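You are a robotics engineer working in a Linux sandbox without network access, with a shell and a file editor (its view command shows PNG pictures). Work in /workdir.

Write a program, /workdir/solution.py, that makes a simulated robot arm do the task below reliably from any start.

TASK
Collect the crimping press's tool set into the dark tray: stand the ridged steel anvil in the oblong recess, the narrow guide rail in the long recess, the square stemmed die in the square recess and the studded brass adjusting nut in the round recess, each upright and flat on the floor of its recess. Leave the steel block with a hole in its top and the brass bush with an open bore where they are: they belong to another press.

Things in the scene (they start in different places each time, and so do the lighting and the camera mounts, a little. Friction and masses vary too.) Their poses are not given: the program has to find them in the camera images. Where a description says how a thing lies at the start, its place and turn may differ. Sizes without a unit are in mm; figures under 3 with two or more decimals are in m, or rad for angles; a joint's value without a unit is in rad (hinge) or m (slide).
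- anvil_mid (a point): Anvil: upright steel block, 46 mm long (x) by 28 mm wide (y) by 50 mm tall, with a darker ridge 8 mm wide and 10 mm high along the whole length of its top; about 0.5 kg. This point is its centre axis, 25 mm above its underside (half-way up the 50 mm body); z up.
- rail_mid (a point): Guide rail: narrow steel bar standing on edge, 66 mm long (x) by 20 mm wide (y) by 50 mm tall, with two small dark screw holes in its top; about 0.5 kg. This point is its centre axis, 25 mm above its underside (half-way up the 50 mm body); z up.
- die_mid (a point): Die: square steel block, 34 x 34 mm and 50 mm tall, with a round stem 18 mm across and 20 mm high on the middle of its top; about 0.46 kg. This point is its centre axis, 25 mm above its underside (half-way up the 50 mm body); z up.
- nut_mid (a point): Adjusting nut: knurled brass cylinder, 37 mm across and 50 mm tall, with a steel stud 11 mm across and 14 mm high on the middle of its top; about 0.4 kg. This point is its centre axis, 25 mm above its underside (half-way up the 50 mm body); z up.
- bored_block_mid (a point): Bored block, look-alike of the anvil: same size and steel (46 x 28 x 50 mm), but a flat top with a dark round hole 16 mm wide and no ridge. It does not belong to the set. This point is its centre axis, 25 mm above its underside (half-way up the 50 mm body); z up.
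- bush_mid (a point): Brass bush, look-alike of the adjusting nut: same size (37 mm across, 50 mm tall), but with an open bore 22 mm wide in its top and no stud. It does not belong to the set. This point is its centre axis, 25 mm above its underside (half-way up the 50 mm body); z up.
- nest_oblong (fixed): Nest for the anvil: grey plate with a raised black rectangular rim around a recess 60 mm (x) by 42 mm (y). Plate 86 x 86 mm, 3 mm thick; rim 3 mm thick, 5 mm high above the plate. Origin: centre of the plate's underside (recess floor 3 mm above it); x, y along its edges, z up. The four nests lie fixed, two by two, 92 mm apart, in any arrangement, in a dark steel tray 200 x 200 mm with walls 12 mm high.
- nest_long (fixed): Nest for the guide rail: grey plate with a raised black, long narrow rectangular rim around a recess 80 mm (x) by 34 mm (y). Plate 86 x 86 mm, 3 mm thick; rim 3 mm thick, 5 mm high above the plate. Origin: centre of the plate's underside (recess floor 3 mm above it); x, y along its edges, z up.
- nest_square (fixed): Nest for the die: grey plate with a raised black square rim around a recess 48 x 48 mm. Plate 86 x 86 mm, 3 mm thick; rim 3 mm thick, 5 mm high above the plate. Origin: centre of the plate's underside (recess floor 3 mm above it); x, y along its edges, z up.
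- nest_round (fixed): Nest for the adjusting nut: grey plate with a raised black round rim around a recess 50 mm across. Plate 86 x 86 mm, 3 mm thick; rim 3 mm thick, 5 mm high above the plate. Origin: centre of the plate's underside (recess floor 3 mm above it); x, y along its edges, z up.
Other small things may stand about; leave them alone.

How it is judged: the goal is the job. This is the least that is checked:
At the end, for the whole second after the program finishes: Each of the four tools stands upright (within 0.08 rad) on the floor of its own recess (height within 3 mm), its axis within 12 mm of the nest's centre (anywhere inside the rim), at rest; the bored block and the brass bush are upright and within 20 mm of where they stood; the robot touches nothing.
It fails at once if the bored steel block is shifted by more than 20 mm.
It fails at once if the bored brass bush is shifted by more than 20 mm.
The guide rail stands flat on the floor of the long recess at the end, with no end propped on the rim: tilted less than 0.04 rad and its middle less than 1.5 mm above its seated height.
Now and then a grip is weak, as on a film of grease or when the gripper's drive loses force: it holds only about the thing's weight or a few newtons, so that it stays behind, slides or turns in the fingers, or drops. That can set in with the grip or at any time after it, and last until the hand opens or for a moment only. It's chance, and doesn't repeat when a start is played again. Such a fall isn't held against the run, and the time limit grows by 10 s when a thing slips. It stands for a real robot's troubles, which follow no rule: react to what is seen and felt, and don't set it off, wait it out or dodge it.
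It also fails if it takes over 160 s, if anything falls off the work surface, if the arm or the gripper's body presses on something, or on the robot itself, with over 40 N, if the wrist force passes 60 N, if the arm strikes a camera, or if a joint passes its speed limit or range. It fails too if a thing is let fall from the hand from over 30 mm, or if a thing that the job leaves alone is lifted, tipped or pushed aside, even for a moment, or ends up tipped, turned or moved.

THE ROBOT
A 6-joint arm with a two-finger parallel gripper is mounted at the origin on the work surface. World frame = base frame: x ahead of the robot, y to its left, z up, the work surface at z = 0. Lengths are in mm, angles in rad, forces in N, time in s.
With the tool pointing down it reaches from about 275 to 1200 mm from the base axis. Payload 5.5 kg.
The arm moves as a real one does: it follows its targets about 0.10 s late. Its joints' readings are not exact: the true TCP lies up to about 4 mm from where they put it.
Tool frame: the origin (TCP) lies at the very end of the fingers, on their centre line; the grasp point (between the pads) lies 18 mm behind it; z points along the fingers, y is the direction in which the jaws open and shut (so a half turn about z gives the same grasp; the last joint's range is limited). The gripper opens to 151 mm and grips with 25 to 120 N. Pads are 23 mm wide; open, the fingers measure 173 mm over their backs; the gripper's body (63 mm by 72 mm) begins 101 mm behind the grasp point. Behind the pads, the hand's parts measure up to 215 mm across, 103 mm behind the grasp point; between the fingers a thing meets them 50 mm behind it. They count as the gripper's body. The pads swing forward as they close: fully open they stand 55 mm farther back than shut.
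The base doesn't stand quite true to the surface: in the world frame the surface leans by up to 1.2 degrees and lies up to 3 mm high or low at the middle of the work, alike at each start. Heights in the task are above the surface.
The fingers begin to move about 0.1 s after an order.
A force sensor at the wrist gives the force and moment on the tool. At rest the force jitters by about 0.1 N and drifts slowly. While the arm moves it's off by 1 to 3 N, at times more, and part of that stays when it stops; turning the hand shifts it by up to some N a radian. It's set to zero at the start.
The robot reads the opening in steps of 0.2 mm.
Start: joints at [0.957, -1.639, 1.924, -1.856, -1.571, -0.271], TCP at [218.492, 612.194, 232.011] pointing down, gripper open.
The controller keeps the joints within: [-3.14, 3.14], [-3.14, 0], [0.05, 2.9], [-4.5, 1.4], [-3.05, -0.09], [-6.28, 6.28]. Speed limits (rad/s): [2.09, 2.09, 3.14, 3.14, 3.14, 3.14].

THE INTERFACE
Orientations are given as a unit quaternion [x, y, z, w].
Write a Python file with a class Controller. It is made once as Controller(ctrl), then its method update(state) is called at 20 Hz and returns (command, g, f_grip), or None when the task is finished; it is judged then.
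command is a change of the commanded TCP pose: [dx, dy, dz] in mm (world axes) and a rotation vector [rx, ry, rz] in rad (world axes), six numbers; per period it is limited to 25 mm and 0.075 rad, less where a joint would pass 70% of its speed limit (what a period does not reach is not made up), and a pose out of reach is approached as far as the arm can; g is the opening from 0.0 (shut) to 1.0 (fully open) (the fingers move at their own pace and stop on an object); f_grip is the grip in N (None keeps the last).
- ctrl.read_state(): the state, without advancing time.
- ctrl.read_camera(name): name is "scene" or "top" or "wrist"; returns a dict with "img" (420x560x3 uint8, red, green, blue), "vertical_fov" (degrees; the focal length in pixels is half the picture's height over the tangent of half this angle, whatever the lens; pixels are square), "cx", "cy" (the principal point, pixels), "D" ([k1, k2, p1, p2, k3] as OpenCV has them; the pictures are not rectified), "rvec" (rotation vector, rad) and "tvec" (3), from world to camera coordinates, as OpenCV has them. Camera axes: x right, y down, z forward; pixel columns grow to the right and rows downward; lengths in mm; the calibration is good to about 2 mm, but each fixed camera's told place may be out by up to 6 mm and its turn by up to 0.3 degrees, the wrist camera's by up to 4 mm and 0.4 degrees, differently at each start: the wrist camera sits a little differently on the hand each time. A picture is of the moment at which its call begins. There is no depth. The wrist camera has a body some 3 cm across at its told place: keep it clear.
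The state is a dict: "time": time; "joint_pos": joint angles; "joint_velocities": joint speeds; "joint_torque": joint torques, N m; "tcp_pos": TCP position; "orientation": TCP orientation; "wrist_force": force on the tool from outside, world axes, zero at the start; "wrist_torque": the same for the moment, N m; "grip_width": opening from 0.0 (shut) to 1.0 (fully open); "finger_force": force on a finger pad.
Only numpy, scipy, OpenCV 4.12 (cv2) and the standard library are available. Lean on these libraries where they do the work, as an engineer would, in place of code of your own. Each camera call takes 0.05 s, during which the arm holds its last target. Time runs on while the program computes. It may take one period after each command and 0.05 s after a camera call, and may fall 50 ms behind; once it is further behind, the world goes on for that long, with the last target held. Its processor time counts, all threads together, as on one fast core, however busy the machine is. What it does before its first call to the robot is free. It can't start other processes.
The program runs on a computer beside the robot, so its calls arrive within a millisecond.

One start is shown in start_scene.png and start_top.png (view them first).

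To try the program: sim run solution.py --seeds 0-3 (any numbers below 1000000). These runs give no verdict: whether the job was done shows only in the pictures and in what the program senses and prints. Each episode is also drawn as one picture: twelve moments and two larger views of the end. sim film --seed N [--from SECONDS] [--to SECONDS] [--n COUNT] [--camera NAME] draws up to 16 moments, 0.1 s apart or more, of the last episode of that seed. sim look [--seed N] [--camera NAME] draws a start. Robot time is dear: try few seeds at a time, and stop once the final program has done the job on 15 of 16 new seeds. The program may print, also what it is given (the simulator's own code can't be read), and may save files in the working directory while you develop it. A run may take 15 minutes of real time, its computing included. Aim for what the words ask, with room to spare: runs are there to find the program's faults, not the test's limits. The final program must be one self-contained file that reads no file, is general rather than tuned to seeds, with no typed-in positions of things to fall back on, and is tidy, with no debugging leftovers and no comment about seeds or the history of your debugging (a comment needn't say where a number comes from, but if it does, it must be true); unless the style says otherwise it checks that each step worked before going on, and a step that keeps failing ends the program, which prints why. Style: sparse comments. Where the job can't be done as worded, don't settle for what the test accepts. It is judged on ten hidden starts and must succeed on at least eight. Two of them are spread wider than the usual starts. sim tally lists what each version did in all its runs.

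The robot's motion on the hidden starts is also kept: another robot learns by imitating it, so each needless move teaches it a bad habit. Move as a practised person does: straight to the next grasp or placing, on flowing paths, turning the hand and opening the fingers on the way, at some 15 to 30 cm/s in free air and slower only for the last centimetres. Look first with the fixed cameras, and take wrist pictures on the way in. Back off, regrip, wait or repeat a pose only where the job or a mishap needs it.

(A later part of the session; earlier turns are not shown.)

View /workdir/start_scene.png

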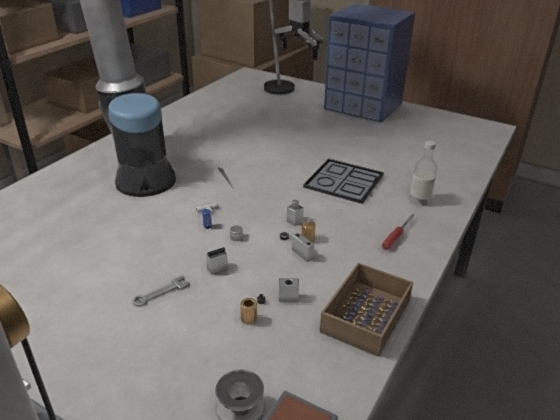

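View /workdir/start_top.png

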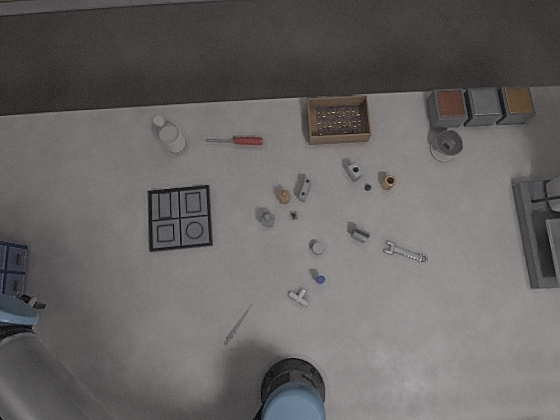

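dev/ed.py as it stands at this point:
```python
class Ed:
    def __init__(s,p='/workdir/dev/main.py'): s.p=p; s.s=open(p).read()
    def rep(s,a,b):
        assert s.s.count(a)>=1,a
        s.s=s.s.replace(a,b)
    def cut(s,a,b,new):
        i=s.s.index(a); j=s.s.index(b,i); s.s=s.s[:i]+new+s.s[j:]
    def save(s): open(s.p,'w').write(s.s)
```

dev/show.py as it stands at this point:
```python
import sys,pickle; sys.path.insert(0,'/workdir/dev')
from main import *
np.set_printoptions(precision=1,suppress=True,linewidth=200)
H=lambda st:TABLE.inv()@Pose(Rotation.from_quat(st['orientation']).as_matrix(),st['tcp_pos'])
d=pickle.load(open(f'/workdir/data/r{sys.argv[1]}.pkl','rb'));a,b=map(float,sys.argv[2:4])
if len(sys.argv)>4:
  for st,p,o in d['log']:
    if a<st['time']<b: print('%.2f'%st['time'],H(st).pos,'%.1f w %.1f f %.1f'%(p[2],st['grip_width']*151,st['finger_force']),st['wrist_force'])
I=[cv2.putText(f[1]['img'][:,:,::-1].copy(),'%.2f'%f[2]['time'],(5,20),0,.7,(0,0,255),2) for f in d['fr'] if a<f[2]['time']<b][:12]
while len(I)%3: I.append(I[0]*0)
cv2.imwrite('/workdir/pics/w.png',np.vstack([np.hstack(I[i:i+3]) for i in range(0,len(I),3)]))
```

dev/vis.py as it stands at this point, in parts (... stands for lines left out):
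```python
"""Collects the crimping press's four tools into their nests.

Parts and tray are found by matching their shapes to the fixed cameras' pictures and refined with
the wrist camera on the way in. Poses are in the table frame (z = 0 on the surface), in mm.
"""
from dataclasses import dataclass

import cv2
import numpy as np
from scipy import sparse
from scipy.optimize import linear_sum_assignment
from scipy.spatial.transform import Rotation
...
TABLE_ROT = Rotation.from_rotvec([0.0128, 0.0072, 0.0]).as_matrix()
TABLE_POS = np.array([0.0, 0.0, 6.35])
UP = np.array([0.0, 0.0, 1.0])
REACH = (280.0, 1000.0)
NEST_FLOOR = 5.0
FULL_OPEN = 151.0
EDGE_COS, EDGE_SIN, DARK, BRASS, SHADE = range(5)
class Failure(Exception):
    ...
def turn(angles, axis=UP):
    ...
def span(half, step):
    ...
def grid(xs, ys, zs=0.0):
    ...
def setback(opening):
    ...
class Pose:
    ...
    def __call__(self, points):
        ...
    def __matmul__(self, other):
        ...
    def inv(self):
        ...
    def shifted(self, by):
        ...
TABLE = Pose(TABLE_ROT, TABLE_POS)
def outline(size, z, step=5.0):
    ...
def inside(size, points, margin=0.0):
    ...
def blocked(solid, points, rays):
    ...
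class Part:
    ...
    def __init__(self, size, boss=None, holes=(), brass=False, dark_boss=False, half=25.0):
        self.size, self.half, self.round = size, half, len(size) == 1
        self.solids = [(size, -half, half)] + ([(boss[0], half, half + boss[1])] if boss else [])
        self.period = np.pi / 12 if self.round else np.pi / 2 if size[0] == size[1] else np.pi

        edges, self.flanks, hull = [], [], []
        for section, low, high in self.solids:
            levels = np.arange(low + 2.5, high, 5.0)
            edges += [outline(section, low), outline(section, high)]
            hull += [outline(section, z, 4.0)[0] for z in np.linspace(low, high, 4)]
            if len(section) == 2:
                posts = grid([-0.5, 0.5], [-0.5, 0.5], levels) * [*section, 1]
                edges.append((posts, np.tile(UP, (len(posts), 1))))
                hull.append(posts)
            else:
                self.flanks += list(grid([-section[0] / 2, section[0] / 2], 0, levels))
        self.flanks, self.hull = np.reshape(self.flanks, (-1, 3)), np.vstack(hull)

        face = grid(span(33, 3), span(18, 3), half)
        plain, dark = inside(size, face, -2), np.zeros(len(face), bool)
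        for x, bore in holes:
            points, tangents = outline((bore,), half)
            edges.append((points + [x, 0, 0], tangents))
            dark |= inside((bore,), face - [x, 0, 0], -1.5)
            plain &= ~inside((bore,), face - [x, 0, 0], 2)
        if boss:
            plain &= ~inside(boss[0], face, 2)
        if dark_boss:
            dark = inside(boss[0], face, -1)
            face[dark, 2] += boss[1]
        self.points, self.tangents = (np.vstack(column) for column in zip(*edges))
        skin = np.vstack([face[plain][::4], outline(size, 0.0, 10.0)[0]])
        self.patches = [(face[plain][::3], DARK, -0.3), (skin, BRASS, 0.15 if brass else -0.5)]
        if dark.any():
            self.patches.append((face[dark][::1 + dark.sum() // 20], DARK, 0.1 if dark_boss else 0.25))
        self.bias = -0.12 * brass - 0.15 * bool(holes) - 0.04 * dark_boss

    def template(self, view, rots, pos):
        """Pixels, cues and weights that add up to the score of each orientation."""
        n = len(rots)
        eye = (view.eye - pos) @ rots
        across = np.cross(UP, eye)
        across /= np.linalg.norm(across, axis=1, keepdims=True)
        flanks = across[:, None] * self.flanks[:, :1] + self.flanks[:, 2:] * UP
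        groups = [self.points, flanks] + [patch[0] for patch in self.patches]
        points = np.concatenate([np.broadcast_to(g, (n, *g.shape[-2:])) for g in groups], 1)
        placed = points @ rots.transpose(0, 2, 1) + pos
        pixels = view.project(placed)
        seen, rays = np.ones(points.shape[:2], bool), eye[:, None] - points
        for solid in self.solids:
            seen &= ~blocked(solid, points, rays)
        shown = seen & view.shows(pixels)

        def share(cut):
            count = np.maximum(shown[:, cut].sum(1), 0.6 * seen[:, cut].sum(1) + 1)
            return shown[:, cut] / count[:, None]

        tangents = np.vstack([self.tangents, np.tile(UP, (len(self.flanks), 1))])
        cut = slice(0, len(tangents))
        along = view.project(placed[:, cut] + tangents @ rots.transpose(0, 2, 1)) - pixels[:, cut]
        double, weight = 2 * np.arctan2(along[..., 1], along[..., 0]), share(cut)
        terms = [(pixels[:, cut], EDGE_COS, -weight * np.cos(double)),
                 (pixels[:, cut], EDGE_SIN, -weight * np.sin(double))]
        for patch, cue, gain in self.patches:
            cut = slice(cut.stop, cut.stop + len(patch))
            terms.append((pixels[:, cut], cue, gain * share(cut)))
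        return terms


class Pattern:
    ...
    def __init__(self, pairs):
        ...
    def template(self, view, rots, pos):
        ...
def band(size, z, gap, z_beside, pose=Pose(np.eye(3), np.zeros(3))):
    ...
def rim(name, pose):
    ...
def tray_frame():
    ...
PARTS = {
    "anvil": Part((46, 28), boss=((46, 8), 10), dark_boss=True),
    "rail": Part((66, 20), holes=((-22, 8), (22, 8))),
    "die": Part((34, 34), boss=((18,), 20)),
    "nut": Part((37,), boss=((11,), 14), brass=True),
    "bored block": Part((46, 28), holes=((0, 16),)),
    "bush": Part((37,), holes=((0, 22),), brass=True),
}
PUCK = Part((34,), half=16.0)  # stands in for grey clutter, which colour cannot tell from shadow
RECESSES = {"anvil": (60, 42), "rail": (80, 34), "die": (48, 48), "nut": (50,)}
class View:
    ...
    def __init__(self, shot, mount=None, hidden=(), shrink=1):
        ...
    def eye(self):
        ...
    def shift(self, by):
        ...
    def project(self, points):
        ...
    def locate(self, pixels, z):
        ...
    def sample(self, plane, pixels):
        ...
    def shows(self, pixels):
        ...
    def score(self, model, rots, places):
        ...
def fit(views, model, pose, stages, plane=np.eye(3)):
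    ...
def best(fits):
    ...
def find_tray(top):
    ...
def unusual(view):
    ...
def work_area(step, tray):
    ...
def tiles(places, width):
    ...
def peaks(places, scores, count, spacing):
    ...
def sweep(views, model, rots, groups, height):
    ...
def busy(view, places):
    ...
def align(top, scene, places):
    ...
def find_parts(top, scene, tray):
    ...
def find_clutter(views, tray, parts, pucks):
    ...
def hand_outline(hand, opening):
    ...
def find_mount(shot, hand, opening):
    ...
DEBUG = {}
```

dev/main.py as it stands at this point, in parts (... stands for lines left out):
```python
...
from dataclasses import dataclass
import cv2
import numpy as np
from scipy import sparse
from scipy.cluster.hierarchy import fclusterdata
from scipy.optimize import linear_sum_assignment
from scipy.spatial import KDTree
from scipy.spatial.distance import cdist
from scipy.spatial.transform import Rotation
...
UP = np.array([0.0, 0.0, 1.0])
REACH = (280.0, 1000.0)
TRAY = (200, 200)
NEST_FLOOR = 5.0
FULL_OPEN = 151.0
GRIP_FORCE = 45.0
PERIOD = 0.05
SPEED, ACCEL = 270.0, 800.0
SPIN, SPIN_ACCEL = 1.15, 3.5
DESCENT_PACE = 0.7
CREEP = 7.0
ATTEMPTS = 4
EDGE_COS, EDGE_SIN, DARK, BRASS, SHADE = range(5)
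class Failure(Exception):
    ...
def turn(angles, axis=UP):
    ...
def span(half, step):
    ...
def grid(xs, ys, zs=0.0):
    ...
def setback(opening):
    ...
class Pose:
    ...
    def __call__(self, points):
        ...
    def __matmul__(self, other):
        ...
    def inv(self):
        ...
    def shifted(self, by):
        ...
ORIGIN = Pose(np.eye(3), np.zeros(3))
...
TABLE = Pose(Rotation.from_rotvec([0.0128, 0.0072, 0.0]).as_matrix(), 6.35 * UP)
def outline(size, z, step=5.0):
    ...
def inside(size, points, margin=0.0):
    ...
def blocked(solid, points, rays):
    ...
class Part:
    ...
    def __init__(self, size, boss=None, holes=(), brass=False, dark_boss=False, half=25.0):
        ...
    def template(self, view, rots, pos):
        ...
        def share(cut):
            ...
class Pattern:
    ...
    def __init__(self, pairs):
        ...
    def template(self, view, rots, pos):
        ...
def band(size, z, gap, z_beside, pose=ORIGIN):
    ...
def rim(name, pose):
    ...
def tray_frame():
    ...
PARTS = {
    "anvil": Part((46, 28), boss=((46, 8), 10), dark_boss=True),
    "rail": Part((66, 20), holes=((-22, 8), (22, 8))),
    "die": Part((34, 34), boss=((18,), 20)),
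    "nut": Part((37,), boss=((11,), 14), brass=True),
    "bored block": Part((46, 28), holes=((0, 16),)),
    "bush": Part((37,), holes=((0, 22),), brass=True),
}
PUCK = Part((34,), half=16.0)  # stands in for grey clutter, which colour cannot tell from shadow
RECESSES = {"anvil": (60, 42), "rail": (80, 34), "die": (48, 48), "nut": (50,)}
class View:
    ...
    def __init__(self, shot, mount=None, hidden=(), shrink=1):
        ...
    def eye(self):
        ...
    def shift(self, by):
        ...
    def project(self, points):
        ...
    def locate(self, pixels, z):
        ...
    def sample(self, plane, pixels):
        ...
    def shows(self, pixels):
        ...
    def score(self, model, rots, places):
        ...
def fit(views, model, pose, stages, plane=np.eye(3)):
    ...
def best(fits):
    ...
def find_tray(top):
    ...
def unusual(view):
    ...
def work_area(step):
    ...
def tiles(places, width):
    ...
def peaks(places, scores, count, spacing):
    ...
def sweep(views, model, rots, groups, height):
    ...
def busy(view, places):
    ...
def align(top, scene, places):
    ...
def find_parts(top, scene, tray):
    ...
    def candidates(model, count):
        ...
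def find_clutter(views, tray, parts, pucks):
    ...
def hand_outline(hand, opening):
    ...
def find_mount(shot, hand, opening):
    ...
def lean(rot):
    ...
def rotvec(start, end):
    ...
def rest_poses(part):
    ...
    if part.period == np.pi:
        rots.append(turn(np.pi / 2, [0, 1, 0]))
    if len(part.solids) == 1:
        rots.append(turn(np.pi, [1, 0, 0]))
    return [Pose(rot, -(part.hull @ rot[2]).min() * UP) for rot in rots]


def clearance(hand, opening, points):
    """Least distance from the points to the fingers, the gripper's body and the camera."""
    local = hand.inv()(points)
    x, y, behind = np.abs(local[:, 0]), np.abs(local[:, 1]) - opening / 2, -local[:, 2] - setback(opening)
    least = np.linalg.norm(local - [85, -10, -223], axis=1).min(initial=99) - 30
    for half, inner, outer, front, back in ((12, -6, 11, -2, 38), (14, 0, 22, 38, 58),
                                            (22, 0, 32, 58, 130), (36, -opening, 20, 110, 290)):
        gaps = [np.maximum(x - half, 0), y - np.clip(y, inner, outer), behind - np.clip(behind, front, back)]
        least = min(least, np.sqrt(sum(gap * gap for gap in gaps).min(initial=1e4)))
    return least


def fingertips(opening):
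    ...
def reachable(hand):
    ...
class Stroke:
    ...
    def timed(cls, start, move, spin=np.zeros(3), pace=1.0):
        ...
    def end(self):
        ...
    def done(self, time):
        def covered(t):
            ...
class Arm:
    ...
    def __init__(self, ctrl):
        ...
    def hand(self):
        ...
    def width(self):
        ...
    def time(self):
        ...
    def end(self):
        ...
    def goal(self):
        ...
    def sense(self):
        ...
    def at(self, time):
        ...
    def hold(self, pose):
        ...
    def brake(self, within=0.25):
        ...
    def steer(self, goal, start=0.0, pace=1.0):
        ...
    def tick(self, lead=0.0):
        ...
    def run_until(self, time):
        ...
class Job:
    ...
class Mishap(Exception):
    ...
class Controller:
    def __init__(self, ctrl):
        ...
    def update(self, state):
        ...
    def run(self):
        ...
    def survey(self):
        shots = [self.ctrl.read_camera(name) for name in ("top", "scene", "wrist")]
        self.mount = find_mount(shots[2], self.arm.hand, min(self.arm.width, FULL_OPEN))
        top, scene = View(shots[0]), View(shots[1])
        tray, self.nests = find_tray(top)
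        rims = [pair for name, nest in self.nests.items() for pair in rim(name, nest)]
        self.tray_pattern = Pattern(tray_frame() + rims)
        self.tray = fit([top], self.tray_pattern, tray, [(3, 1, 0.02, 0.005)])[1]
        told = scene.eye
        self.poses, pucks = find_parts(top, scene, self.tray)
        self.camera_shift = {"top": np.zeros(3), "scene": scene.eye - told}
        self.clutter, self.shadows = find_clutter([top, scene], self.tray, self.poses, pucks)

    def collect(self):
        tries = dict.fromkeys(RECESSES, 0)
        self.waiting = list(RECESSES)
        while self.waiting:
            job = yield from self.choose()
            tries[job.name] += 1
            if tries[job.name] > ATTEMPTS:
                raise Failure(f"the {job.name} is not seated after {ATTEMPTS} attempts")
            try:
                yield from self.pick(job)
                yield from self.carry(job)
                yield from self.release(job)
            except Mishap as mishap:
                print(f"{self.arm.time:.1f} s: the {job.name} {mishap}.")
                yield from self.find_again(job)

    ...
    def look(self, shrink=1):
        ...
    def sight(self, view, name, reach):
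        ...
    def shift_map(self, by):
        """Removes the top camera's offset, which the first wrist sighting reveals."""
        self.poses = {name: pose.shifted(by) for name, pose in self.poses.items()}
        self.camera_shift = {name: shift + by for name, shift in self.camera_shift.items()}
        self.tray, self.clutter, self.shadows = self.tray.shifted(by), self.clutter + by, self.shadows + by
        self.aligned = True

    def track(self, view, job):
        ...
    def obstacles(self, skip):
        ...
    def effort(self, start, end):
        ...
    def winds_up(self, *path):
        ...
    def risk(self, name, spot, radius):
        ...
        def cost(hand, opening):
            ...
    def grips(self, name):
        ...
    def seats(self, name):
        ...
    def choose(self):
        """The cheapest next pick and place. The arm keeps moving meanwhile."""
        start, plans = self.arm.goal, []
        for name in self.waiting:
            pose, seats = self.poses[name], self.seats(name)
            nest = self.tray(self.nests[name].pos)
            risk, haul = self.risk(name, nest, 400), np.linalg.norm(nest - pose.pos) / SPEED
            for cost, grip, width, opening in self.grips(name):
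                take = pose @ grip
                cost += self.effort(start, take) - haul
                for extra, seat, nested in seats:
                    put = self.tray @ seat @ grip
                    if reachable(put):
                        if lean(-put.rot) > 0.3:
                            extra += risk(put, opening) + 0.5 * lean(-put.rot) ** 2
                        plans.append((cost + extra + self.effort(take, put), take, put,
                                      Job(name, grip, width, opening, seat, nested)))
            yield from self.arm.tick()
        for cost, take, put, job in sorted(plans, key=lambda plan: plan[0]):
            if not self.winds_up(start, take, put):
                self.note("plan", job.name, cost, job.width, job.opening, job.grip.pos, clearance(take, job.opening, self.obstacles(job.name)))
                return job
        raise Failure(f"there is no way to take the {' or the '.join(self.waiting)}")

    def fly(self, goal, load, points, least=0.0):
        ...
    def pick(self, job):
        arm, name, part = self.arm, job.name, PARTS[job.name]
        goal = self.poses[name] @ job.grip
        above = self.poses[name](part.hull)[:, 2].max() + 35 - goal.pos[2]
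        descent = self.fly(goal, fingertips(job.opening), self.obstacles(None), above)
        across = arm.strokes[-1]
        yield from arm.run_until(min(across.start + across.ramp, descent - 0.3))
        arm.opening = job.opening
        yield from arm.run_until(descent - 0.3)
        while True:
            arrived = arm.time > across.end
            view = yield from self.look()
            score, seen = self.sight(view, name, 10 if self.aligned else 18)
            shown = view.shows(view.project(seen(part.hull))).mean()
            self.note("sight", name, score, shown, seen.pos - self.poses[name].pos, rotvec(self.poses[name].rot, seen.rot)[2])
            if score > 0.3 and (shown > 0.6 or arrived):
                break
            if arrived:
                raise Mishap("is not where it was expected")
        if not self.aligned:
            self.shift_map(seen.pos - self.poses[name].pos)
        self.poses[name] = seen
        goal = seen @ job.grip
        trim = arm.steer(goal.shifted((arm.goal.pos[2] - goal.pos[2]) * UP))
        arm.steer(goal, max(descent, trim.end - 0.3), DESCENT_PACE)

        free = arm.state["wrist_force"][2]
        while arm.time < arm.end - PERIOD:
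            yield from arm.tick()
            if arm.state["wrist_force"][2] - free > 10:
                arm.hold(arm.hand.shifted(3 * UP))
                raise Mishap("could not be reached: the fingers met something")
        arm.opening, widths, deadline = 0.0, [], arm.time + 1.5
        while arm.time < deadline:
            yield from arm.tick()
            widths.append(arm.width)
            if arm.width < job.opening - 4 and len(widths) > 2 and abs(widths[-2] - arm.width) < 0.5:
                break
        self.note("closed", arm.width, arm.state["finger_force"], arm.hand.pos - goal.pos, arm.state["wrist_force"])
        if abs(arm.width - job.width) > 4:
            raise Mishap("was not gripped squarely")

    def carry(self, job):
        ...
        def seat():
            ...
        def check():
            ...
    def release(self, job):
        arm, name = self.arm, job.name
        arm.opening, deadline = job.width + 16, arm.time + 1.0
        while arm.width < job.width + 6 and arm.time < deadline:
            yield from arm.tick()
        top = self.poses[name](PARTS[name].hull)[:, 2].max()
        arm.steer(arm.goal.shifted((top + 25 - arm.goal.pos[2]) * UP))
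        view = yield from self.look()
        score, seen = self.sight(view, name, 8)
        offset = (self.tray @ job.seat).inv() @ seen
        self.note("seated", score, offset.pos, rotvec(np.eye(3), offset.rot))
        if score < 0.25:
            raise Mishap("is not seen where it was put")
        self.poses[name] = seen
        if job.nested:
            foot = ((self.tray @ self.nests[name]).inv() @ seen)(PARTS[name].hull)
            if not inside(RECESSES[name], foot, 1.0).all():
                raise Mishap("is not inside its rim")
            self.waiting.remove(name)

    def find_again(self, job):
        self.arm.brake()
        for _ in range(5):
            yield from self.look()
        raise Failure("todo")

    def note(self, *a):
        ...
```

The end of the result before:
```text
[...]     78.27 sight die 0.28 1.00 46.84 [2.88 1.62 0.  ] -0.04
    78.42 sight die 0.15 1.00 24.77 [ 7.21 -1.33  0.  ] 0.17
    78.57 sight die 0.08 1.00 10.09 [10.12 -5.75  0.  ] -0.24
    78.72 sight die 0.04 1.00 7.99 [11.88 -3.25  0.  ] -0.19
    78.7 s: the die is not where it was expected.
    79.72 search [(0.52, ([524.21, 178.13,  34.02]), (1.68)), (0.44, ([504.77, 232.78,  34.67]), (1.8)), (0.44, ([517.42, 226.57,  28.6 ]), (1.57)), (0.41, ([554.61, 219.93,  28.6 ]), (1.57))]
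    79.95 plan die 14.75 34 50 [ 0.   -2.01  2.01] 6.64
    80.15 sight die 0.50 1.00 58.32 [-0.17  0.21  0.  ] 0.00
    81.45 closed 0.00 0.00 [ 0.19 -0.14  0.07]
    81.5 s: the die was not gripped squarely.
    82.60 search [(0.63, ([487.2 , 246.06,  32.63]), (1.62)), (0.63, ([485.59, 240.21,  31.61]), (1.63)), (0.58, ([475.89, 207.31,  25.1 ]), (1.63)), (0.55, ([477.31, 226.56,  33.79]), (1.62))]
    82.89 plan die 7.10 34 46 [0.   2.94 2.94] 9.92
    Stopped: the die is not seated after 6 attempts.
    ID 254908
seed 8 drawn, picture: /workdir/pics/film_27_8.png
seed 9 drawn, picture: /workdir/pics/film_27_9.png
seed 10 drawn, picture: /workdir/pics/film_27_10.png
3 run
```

```bash
cd /workdir; cp out.txt dev/topple1.txt; for k in 8 9 10; do cp data/r$k.pkl data/t$k.pkl; done; cat > dev/cases.py <<'E'
import sys,pickle,re; sys.path.insert(0,'/workdir/dev')
from main import *
np.set_printoptions(precision=2,suppress=True,linewidth=200)
H=lambda st:TABLE.inv()@Pose(Rotation.from_quat(st['orientation']).as_matrix(),st['tcp_pos'])
D={k:pickle.load(open(f'/workdir/data/t{k}.pkl','rb')) for k in (8,9,10)}
CASES=[]
for l in open('/workdir/dev/topple1.txt'):
    m=re.match(r'seed (\d+):',l)
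    if m:k=int(m[1])
    m=re.search(r's: the (\w+)',l)
    if m:n=m[1]
    m=re.search(r'([\d.]+) search',l)
    if m: CASES.append((k,n,[f for f in D[k]['fr'] if f[2]['time']<float(m[1])][-1]))
E
cd dev; python3 -c "
from cases import *
I=[cv2.putText(f[1]['img'][30:380,110:500,::-1].copy(),'%d %d %s %.1f'%(i,k,n,f[2]['time']),(5,20),0,.7,(0,0,255),2) for i,(k,n,f) in enumerate(CASES)];print(len(I))
I=I[:30]
cv2.imwrite('/workdir/pics/w.png',np.vstack([np.hstack(I[i:i+5]) for i in range(0,len(I),5)]))"
```

View /workdir/pics/w.png

```text
cp: cannot stat 'data/r8.pkl': No such file or directory
Traceback (most recent call last):
  File "<string>", line 2, in <module>
    from cases import *
  File "/workdir/dev/cases.py", line 5, in <module>
    D={k:pickle.load(open(f'/workdir/data/t{k}.pkl','rb')) for k in (8,9,10)}
                     ~~~~^^^^^^^^^^^^^^^^^^^^^^^^^^^^^^^^
FileNotFoundError: [Errno 2] No such file or directory: '/workdir/data/t8.pkl'
```

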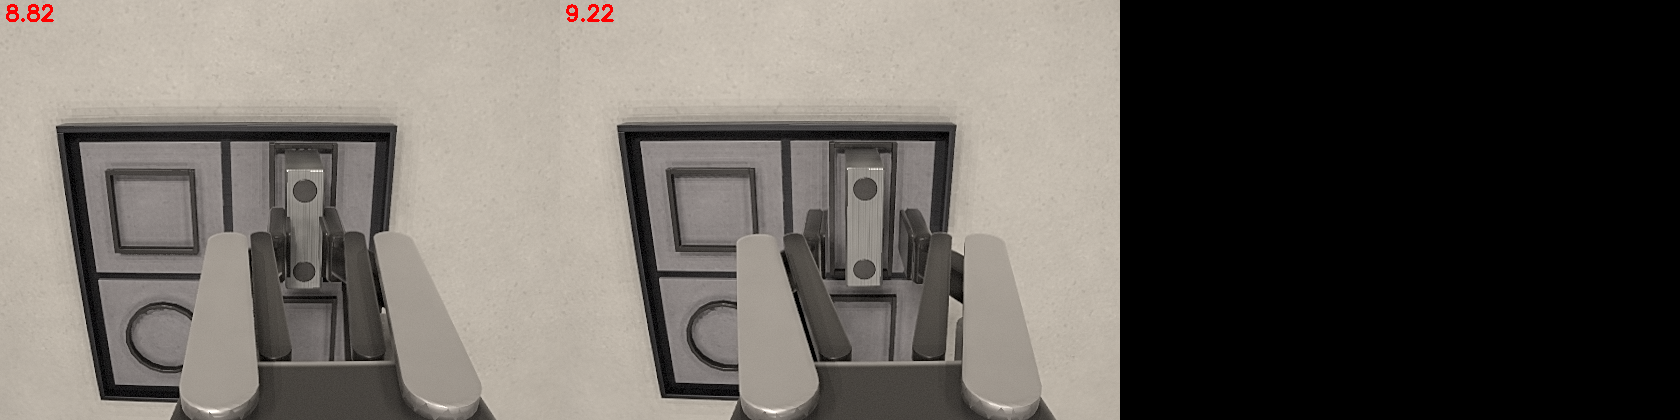

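```bash
cd /workdir/dev; sed -i 's/(8,9,10)/(9,10)/; s/if m: CASES/if m and k in D: CASES/' cases.py; python3 -c "
from cases import *
I=[cv2.putText(f[1]['img'][0:380,90:490,::-1].copy(),'%d %d %s %.1f'%(i,k,n,f[2]['time']),(5,20),0,.7,(0,0,255),2) for i,(k,n,f) in enumerate(CASES)];print(len(I))
I=(I+I)[:20]
cv2.imwrite('/workdir/pics/w.png',np.vstack([np.hstack(I[i:i+5]) for i in range(0,len(I),5)]))"
```

View /workdir/pics/w.png

```text
21
```

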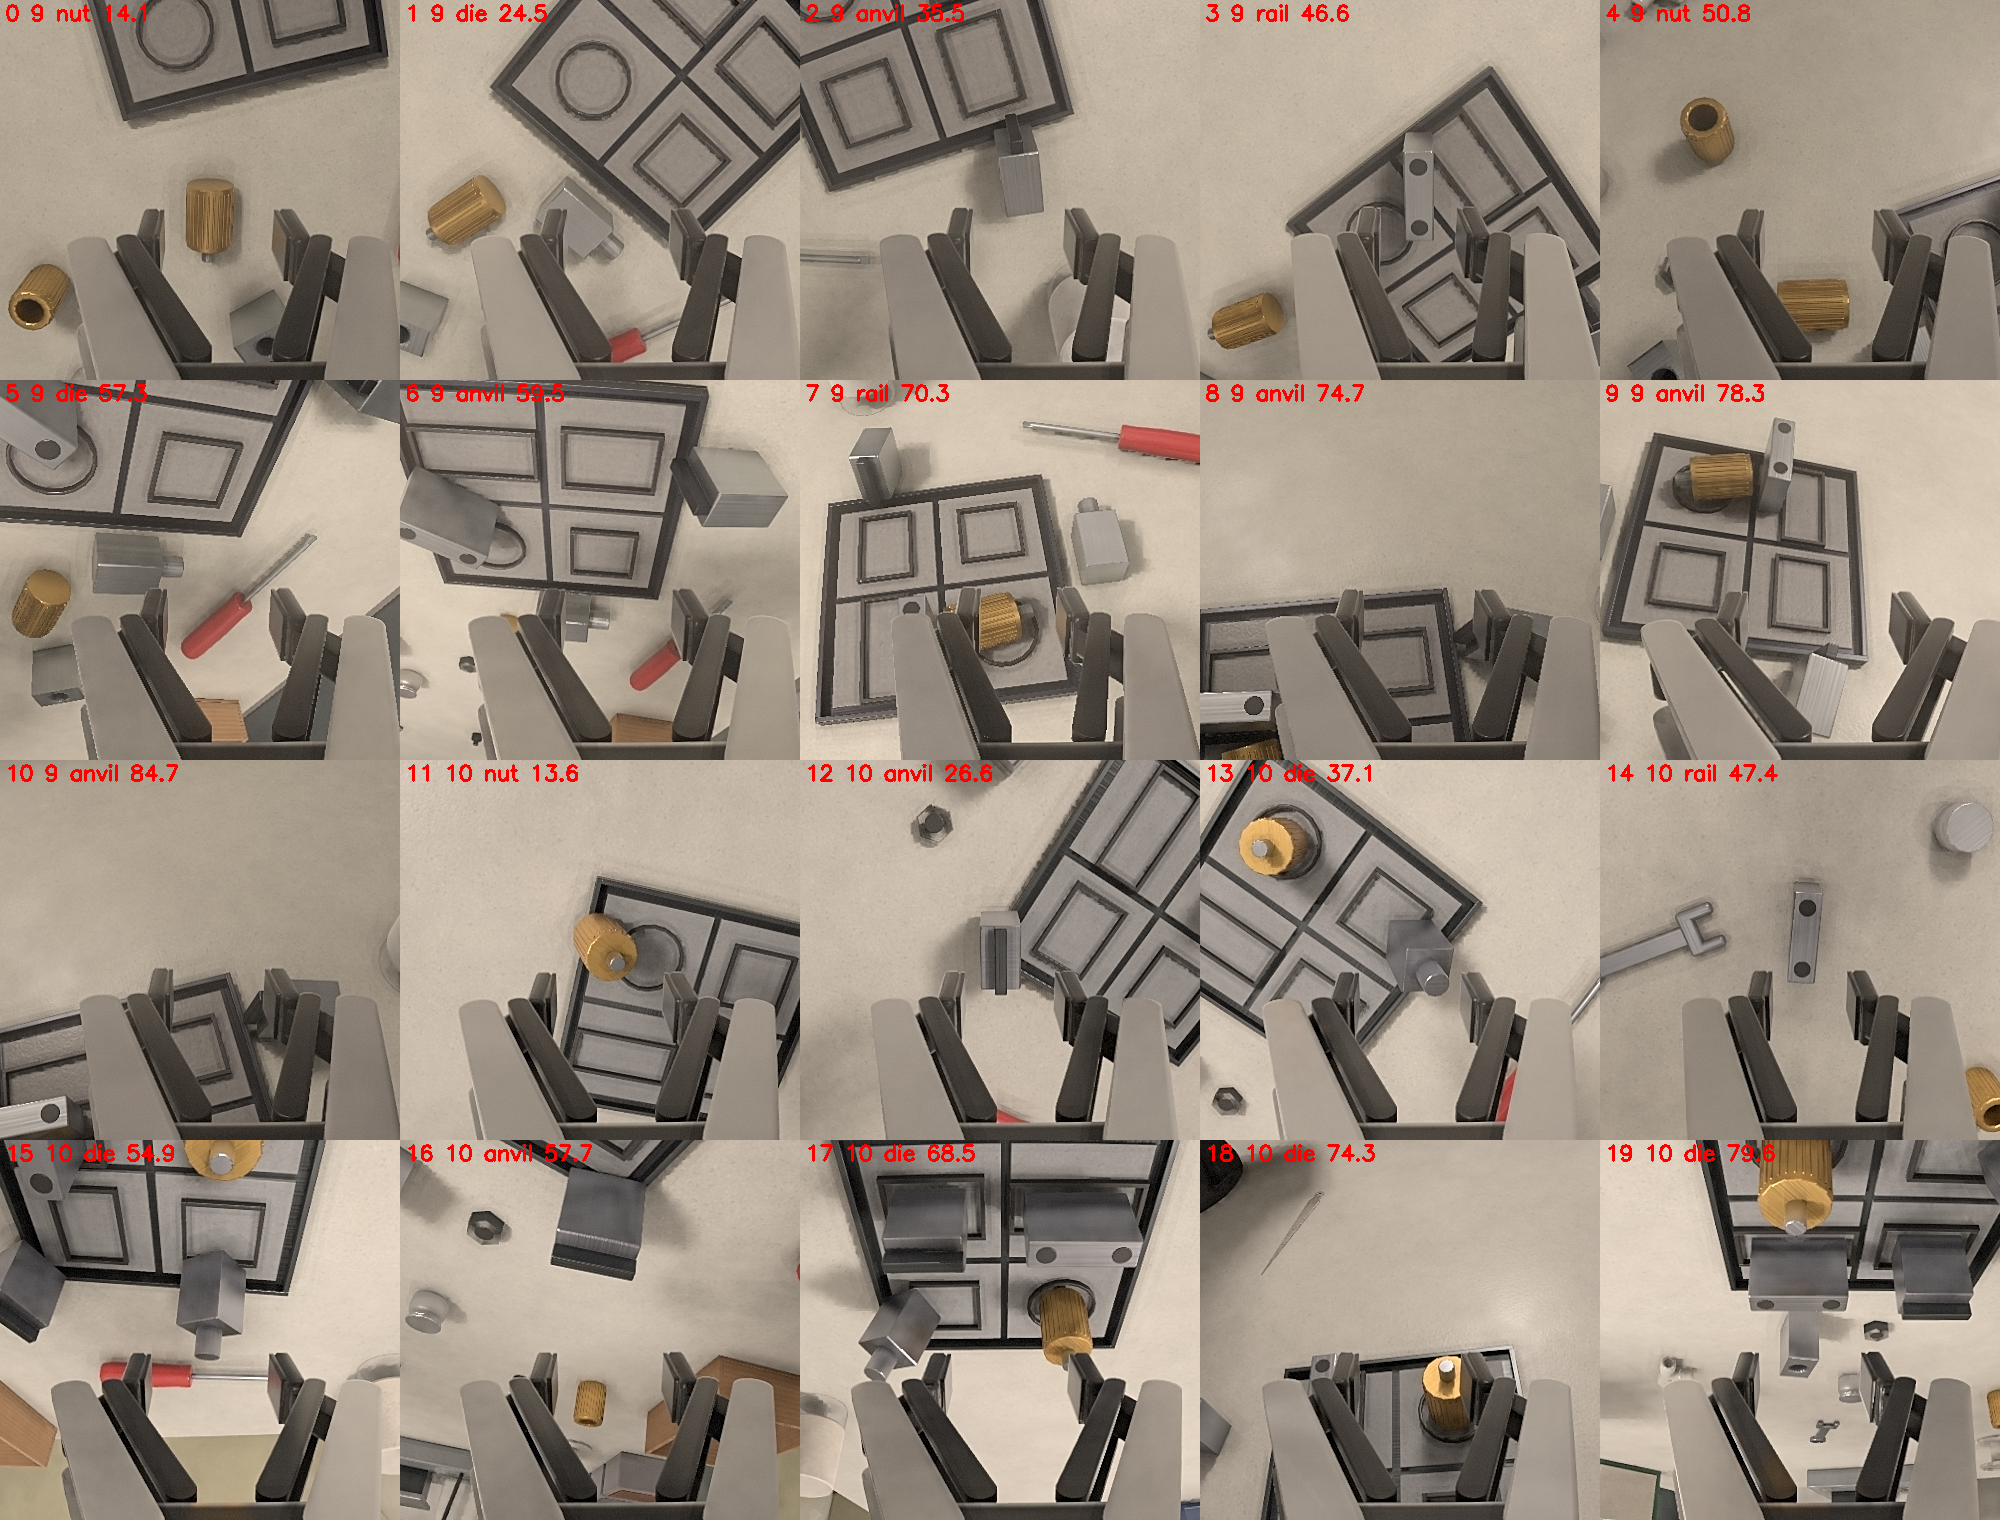

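```bash
cd /workdir; PYTHONPATH=dev python3 - <<'E'
from ed import Ed
e=Ed()
e.cut("        def share(cut)","        tangents = np.vstack([self.tangents",'''        def share(cut, size=1.0):
            weight = shown[:, cut] * size
            return weight / np.maximum(weight.sum(1), 0.7 * (seen[:, cut] * size).sum(1) + 1e-6)[:, None]

''')
e.rep("        double, weight = 2 * np.arctan2(along[..., 1], along[..., 0]), share(cut)\n","        double = 2 * np.arctan2(along[..., 1], along[..., 0])\n        weight = share(cut, np.hypot(along[..., 0], along[..., 1]))\n")
e.rep("skin = np.vstack([face[plain][::4], outline(size, 0.0, 10.0)[0]])","skin = np.vstack([face[plain][::6]] + [outline(size, z * half, 14.0)[0] for z in (-0.7, 0.7)])")
e.rep("0.15 if brass else -0.5","0.4 if brass else -0.5"); e.rep("-0.12 * brass","-0.33 * brass")
e.rep("    def silhouette(",'''    def discount(self, points, tangents, shapes):
        """Weakens the edges that run along known lines or lie on known shapes."""
        pixels = self.project(points)
        along = self.project(points + tangents) - pixels
        angles = 2 * np.arctan2(along[:, 1], along[:, 0])
        radii = 4 * self.focal / self.camera(points)[:, 2]
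        known = np.zeros((self.rows, self.cols, 2), np.float32)
        for pixel, radius, angle in zip(np.rint(pixels).astype(int).tolist(), radii, angles):
            cv2.circle(known, pixel, int(np.clip(radius + 1, 1, 20)), (-np.cos(angle), -np.sin(angle)), -1)
        edges = self.cues.reshape(-1, self.rows, self.cols)[:2]
        parallel = (edges[0] * known[..., 0] + edges[1] * known[..., 1]) / (np.hypot(*edges) + 1e-6)
        edges *= (1 - 0.8 * np.maximum(parallel, 0)) * (1 - 0.6 * self.silhouette(shapes))

    def silhouette(''')
e.rep("def tray_detail(",'''def tray_lines(tray, nests):
    """Points and tangents along the tray's walls, seams and rims."""
    loops = [(tray, (198, 198), 2), (tray, (197, 197), 12)]
    for name, nest in nests.items():
        loops += [(tray @ nest, (88, 88), 0), (tray @ nest, np.add(RECESSES[name], 3), 3)]
    lines = [(pose, *outline(size, z, 3.0)) for pose, size, z in loops]
    return np.vstack([pose(p) for pose, p, _ in lines]), np.vstack([t @ pose.rot.T for pose, _, t in lines])


def tray_detail(''')
e.cut("def settle(","def clearance",'''def settle(views, part, pose):
    """Refines the whole pose of a dropped part, which may be propped on something."""
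    for angle, step in ((0.12, 2.0), (0.09, 1.5), (0.05, 1.0), (0.025, 0.6)):
        tries = grid(*[[-angle, 0, angle]] * 3)
        rots = Rotation.from_rotvec(tries).as_matrix() @ pose.rot
        places = pose.pos + step * grid(span(3, 1), span(3, 1), [-4, -2, 0, 2, 4])
        lowest = (rots[:, 2] @ part.hull.T).min(1)[:, None] + places[:, 2]
        scores = sum(view.score(part, rots, places) for view in views) / len(views)
        scores = scores - 0.02 * np.abs(lowest - np.clip(lowest, -1, 13))
        i, j = np.unravel_index(scores.argmax(), scores.shape)
        pose = Pose(rots[i], places[j])
    return float(scores[i, j]), pose


def find_dropped(views, part, around, others, tray):
    """The best match for a part that may stand or lie any way up."""
    places = around * [1, 1, 0] + grid(span(130, 3), span(130, 3))
    places = places[cdist(places[:, :2], np.array(others)[:, :2]).min(1) > 22]
    for view in views:
        share = cv2.blur(np.float32(unusual(view)), (15, 15))
        places = places[view.sample(1 - share, view.project(places + 20 * UP)) < 0.75]
    if not len(places):
        return best([])
    places[:, 2] = (NEST_FLOOR + 2) * inside(TRAY, tray.inv()(places))
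    groups, fits = tiles(places, 90), []
    places = np.vstack(groups)
    for rest in rest_poses(part):
        rots = turn(np.arange(0, 6.28 if lean(rest.rot) else part.period - 0.01, np.pi / 12)) @ rest.rot
        coarse = sweep(views, part, rots, groups, rest.pos[2])
        for k in peaks(places, coarse.max(0), 3, 8):
            i = coarse[:, k].argmax()
            for way in {i, (i + 12) % 24 if len(rots) == 24 else i}:
                fits.append(settle(views, part, Pose(rots[way], places[k] + rest.pos)))
    DEBUG["fits"] = fits
    score, pose = best(fits)
    if part.round and lean(pose.rot) > 0.6:
        pose.rot = Rotation.align_vectors([pose.rot[:, 2], UP], [UP, [1, 0, 0]], [np.inf, 1])[0].as_matrix()
    axis = np.abs(pose.rot[2]).argmax()
    flatten = Rotation.align_vectors(UP, pose.rot[:, axis] * np.sign(pose.rot[2, axis]))[0]
    if flatten.magnitude() < 0.1 and not inside(TRAY, tray.inv()(pose(part.hull))).any():
        pose.rot = flatten.as_matrix() @ pose.rot
        pose = fit(views, part, pose.shifted(-pose(part.hull)[:, 2].min() * UP), [(4, 0.5, 0.03, 0.015)])[1]
    return score, pose


''')
e.rep("self.disturbed = set()","self.disturbed = {}")
e.rep("        self.poses, pucks = find_parts(top, scene, self.tray)\n","        told = scene.eye\n        self.poses, pucks = find_parts(top, scene, self.tray)\n        self.scene_shift = scene.eye - told\n")
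e.rep("        self.aligned = True","        self.scene_shift, self.aligned = self.scene_shift + by, True")
e.rep("max(0.28, still + 0.1)","max(0.4, still + 0.1)")
e.rep("depth = 2 * margin + 6","depth = 40")
e.rep("return np.hypot(*miss[:2]) < 5 and miss[2] < 15 and lean(target.rot.T @ self.poses[name].rot) < 0.2","on_rim = error > 2 and np.hypot(*miss[:2]) > 4.5\n        return not on_rim and lean(target.rot.T @ self.poses[name].rot) < 0.2")
e.rep("cost += self.effort(start, take) - haul","cost += self.effort(start, take) - haul - 10 * (name in self.disturbed)")
e.rep("        if not self.aligned:\n            self.shift_map","        if name in self.disturbed and np.linalg.norm(seen.pos - self.poses[name].pos) < 6:\n            seen = fit([view] + self.disturbed[name], part, self.poses[name], [(3, 0.6, 0.04, 0.02)])[1]\n        if not self.aligned:\n            self.shift_map")
e.rep("(0.28 if arrived else 0.38)","(0.33 if arrived and name not in self.disturbed else 0.42)")
e.cut("    def find_again","    def note",'''    def find_again(self, job, origin):
        """Backs away and looks for the part: where it stood, then from above where it was lost."""
        arm, name, part = self.arm, job.name, PARTS[job.name]
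        spot = self.poses[name].pos * [1, 1, 0]
        arm.brake(0.15)
        arm.opening = max(job.opening, arm.width + 8)
        yield from arm.run_until(arm.time + 0.25)
        arm.steer(arm.goal.shifted(max(0, 95 - arm.goal.pos[2]) * UP))
        if name not in self.disturbed and np.linalg.norm(spot[:2] - origin.pos[:2]) < 40:
            yield from arm.run_until(arm.end)
            self.poses[name] = origin
            score, self.poses[name] = self.sight((yield from self.look()), name, 10)
            self.note("stayed", score)
            if score > 0.58:
                return

        level = Rotation.align_vectors(-UP, arm.goal.rot[:, 2])[0].as_matrix() @ arm.goal.rot
        for offset in ((0, 0, 0), (0, 190, 0), (0, -190, 0), (-170, 0, 0), (170, 0, 0)):
            views = yield from self.inspect(Pose(level, spot + offset), name)
            if views and self.relocate(name, views, spot + offset):
                break
        else:
            raise Failure(f"the {name} cannot be found again")
        for other in RECESSES:
            if other != name and np.linalg.norm(self.poses[other].pos - self.poses[name].pos) < 90:
                score, pose = best(self.sight(view, other, 10) for view in views[:2])
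                self.note("neighbour", other, score)
                if score > 0.4:
                    self.poses[other] = pose
                else:
                    self.relocate(other, views, self.poses[other].pos)
        self.waiting = [tool for tool in RECESSES if not self.seated(tool)]

    def inspect(self, place, name):
        """Two wrist pictures from above a place, and one from the scene camera."""
        arm, views = self.arm, []
        for offset in ([-10, -55, -170], [-10, 55, -190]):
            stop = place @ ORIGIN.shifted(offset)
            stop.pos[:2] *= max(1, (REACH[0] + 20) / np.hypot(*stop.pos[:2]))
            arm.steer(stop, arm.end - 0.2, DESCENT_PACE)
            yield from arm.run_until(arm.end - 0.5)
            arm.opening = 110.0
            yield from arm.run_until(arm.end)
            views.append((yield from self.look()))
        scene = View(self.ctrl.read_camera("scene"), spread=1.0)
        scene.shift(self.scene_shift)
        return views + [scene]

    def relocate(self, name, views, around):
        others = {other: pose for other, pose in self.poses.items() if other != name}
        views = copy.deepcopy(views)
        for view in views:
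            view.discount(*tray_lines(self.tray, self.nests), [pose(PARTS[n].hull) for n, pose in others.items()])
        score, pose = find_dropped(views, PARTS[name], around, [pose.pos for pose in others.values()], self.tray)
        self.note("search", name, [(round(s, 2), p.pos, round(lean(p.rot), 2)) for s, p in sorted(DEBUG.get("fits", []), key=lambda f: -f[0])[:5]])
        if score > 0.33:
            self.poses[name], self.disturbed[name] = pose, views[:2]
        return score > 0.33

''')
e.rep("inspect(Pose(level, spot + offset), name)","inspect(Pose(level, spot + offset))"); e.rep("def inspect(self, place, name)","def inspect(self, place)"); e.rep("if views and self.relocate","if self.relocate")
e.rep("arm, name, part = self.arm, job.name, PARTS[job.name]\n        spot","arm, name = self.arm, job.name\n        spot")
e.rep("            try:\n                yield from self.approach","            origin = self.poses[job.name]\n            try:\n                yield from self.approach"); e.rep("self.find_again(job)","self.find_again(job, origin)")
e.rep("from dataclasses","import copy\nfrom dataclasses")
e.save()
E
cat > dev/t7.py <<'E'
from cases import *
ims=[]
for i,(u,v) in {0:(210,215),1:(175,220),2:(220,175),3:(220,190),5:(130,185),6:(335,110),11:(205,185),12:(200,190),13:(220,195),14:(205,170),15:(210,155),16:(200,80)}.items():
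    k,n,(_,sh,st)=CASES[i];d=D[k]
    m=find_mount(d['fr'][2][1],H(d['fr'][2][2]));tray,nests=find_tray(View(d['fr'][0][1]))
    h=H(st);view=View(sh,m,hand_outline(h,st['grip_width']*151,False),1.2)
    s,t=fit([view],tray_detail(nests),tray,[(14,1,.02,.01)])
    if s>.1:tray=t
    view.discount(*tray_lines(tray,nests),[]);t0=time.process_time() if 0 else 0
    s,p=find_dropped([view],PARTS[n],view.locate([u+90,v],25)[0],[np.zeros(3)],tray)
    print(i,n,[(round(s,2),p.pos.round().tolist(),round(float(lean(p.rot)),2)) for s,p in sorted(DEBUG['fits'],key=lambda f:-f[0])[:4]])
    im=sh['img'][:,:,::-1].copy();px,_,wt=PARTS[n].template(view,p.rot[None],p.pos[None,None])[0]
    for q in px[0][wt[0]!=0]: cv2.circle(im,np.int32(np.rint(q)).tolist(),1,(0,0,255),-1)
    ims.append(im[:330,90:490])
cv2.imwrite('/workdir/pics/z.png',np.vstack([np.hstack(ims[i:i+4]) for i in range(0,12,4)]))
E
cd dev; export OPENBLAS_NUM_THREADS=1; python3 t7.py; python3 t1.py | grep other
```

View /workdir/pics/z.png

```text
0 nut [(0.82, [561.0, 73.0, 18.0], 1.57), (0.72, [609.0, 73.0, 23.0], 1.52), (0.69, [608.0, 74.0, 22.0], 1.55), (0.58, [563.0, 74.0, 19.0], 1.56)]
1 die [(0.77, [640.0, 152.0, 25.0], 1.8), (0.75, [633.0, 151.0, 26.0], 1.78), (0.62, [631.0, 80.0, 36.0], 1.76), (0.61, [648.0, 144.0, 27.0], 1.56)]
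2 anvil [(0.65, [643.0, 325.0, 26.0], 1.55), (0.63, [719.0, 340.0, 37.0], 1.48), (0.62, [720.0, 340.0, 37.0], 1.51), (0.6, [721.0, 340.0, 37.0], 1.64)]
3 rail [(0.68, [527.0, 232.0, 41.0], 1.55), (0.68, [526.0, 232.0, 35.0], 1.55), (0.68, [535.0, 269.0, 34.0], 0.17), (0.67, [533.0, 267.0, 35.0], 0.09)]
5 die [(0.61, [640.0, 111.0, 24.0], 1.46), (0.61, [639.0, 118.0, 31.0], 1.44), (0.42, [637.0, 118.0, 31.0], 1.73), (0.41, [639.0, 116.0, 29.0], 1.73)]
6 anvil [(0.59, [624.0, 371.0, 40.0], 1.4), (0.56, [636.0, 349.0, 19.0], 1.65), (0.55, [627.0, 352.0, 26.0], 1.79), (0.54, [626.0, 371.0, 40.0], 1.75)]
11 nut [(0.59, [479.0, 261.0, 28.0], 0.19), (0.55, [479.0, 264.0, 33.0], 0.19), (0.3, [481.0, 260.0, 19.0], 1.61), (0.28, [487.0, 263.0, 21.0], 1.7)]
12 anvil [(0.73, [621.0, 54.0, 27.0], 1.55), (0.71, [619.0, 54.0, 29.0], 1.53), (0.69, [620.0, 55.0, 21.0], 1.55), (0.69, [601.0, 69.0, 36.0], 0.03)]
13 die [(0.68, [576.0, 133.0, 20.0], 1.6), (0.6, [562.0, 317.0, 17.0], 1.55), (0.58, [607.0, 217.0, 22.0], 1.62), (0.56, [561.0, 318.0, 18.0], 1.59)]
14 rail [(0.78, [452.0, -270.0, 33.0], 0.18), (0.72, [457.0, -269.0, 35.0], 2.94), (0.72, [457.0, -269.0, 35.0], 2.94), (0.72, [381.0, -361.0, 33.0], 2.82)]
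15 die [(0.55, [659.0, 197.0, 26.0], 1.53), (0.52, [660.0, 198.0, 23.0], 1.55), (0.4, [711.0, 189.0, 29.0], 0.33), (0.34, [718.0, 184.0, 29.0], 0.16)]
16 anvil [(0.7, [598.0, 68.0, 32.0], 0.05), (0.69, [602.0, 61.0, 31.0], 0.18), (0.66, [602.0, 58.0, 28.0], 0.16), (0.55, [601.0, 62.0, 33.0], 1.57)]
    [0.52 0.66 0.53 0.46 0.92 0.49] other site [0.39 0.36 0.45 0.15 0.55 0.36] other class [0.25 0.   0.34 0.36 0.5  0.55]
    [0.54 0.46 0.61 0.35 0.69 0.66] other site [0.43 0.36 0.46 0.24 0.57 0.39] other class [0.57 0.   0.46 0.34 0.46 0.43]
    [0.61 0.72 0.46 0.35 0.83 0.57] other site [0.4  0.41 0.34 0.15 0.57 0.42] other class [0.57 0.   0.35 0.42 0.34 0.45]
    [0.55 0.76 0.5  0.38 0.7  0.58] other site [0.39 0.4  0.4  0.16 0.52 0.43] other class [0.   0.39 0.36 0.43 0.4  0.52]
    [0.64 0.74 0.47 0.26 0.82 0.55] other site [0.41 0.41 0.41 0.27 0.61 0.27] other class [0.6  0.39 0.4  0.26 0.41 0.61]
    [0.61 0.72 0.56 0.38 0.85 0.63] other site [0.39 0.36 0.5  0.18 0.58 0.33] other class [0.58 0.39 0.5  0.33 0.5  0.18]
    [0.57 0.59 0.43 0.34 0.81 0.64] other site [0.36 0.37 0.47 0.23 0.61 0.35] other class [0.38 0.   0.36 0.35 0.47 0.61]
Traceback (most recent call last):
  File "/workdir/dev/t1.py", line 16, in <module>
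    parts,pucks=find_parts(top,sc,tray); t2_=time.process_time()
                ~~~~~~~~~~^^^^^^^^^^^^^
  File "/workdir/dev/main.py", line 486, in find_parts
    raise Failure(f"the {name} is not in view")
main.Failure: the nut is not in view
```

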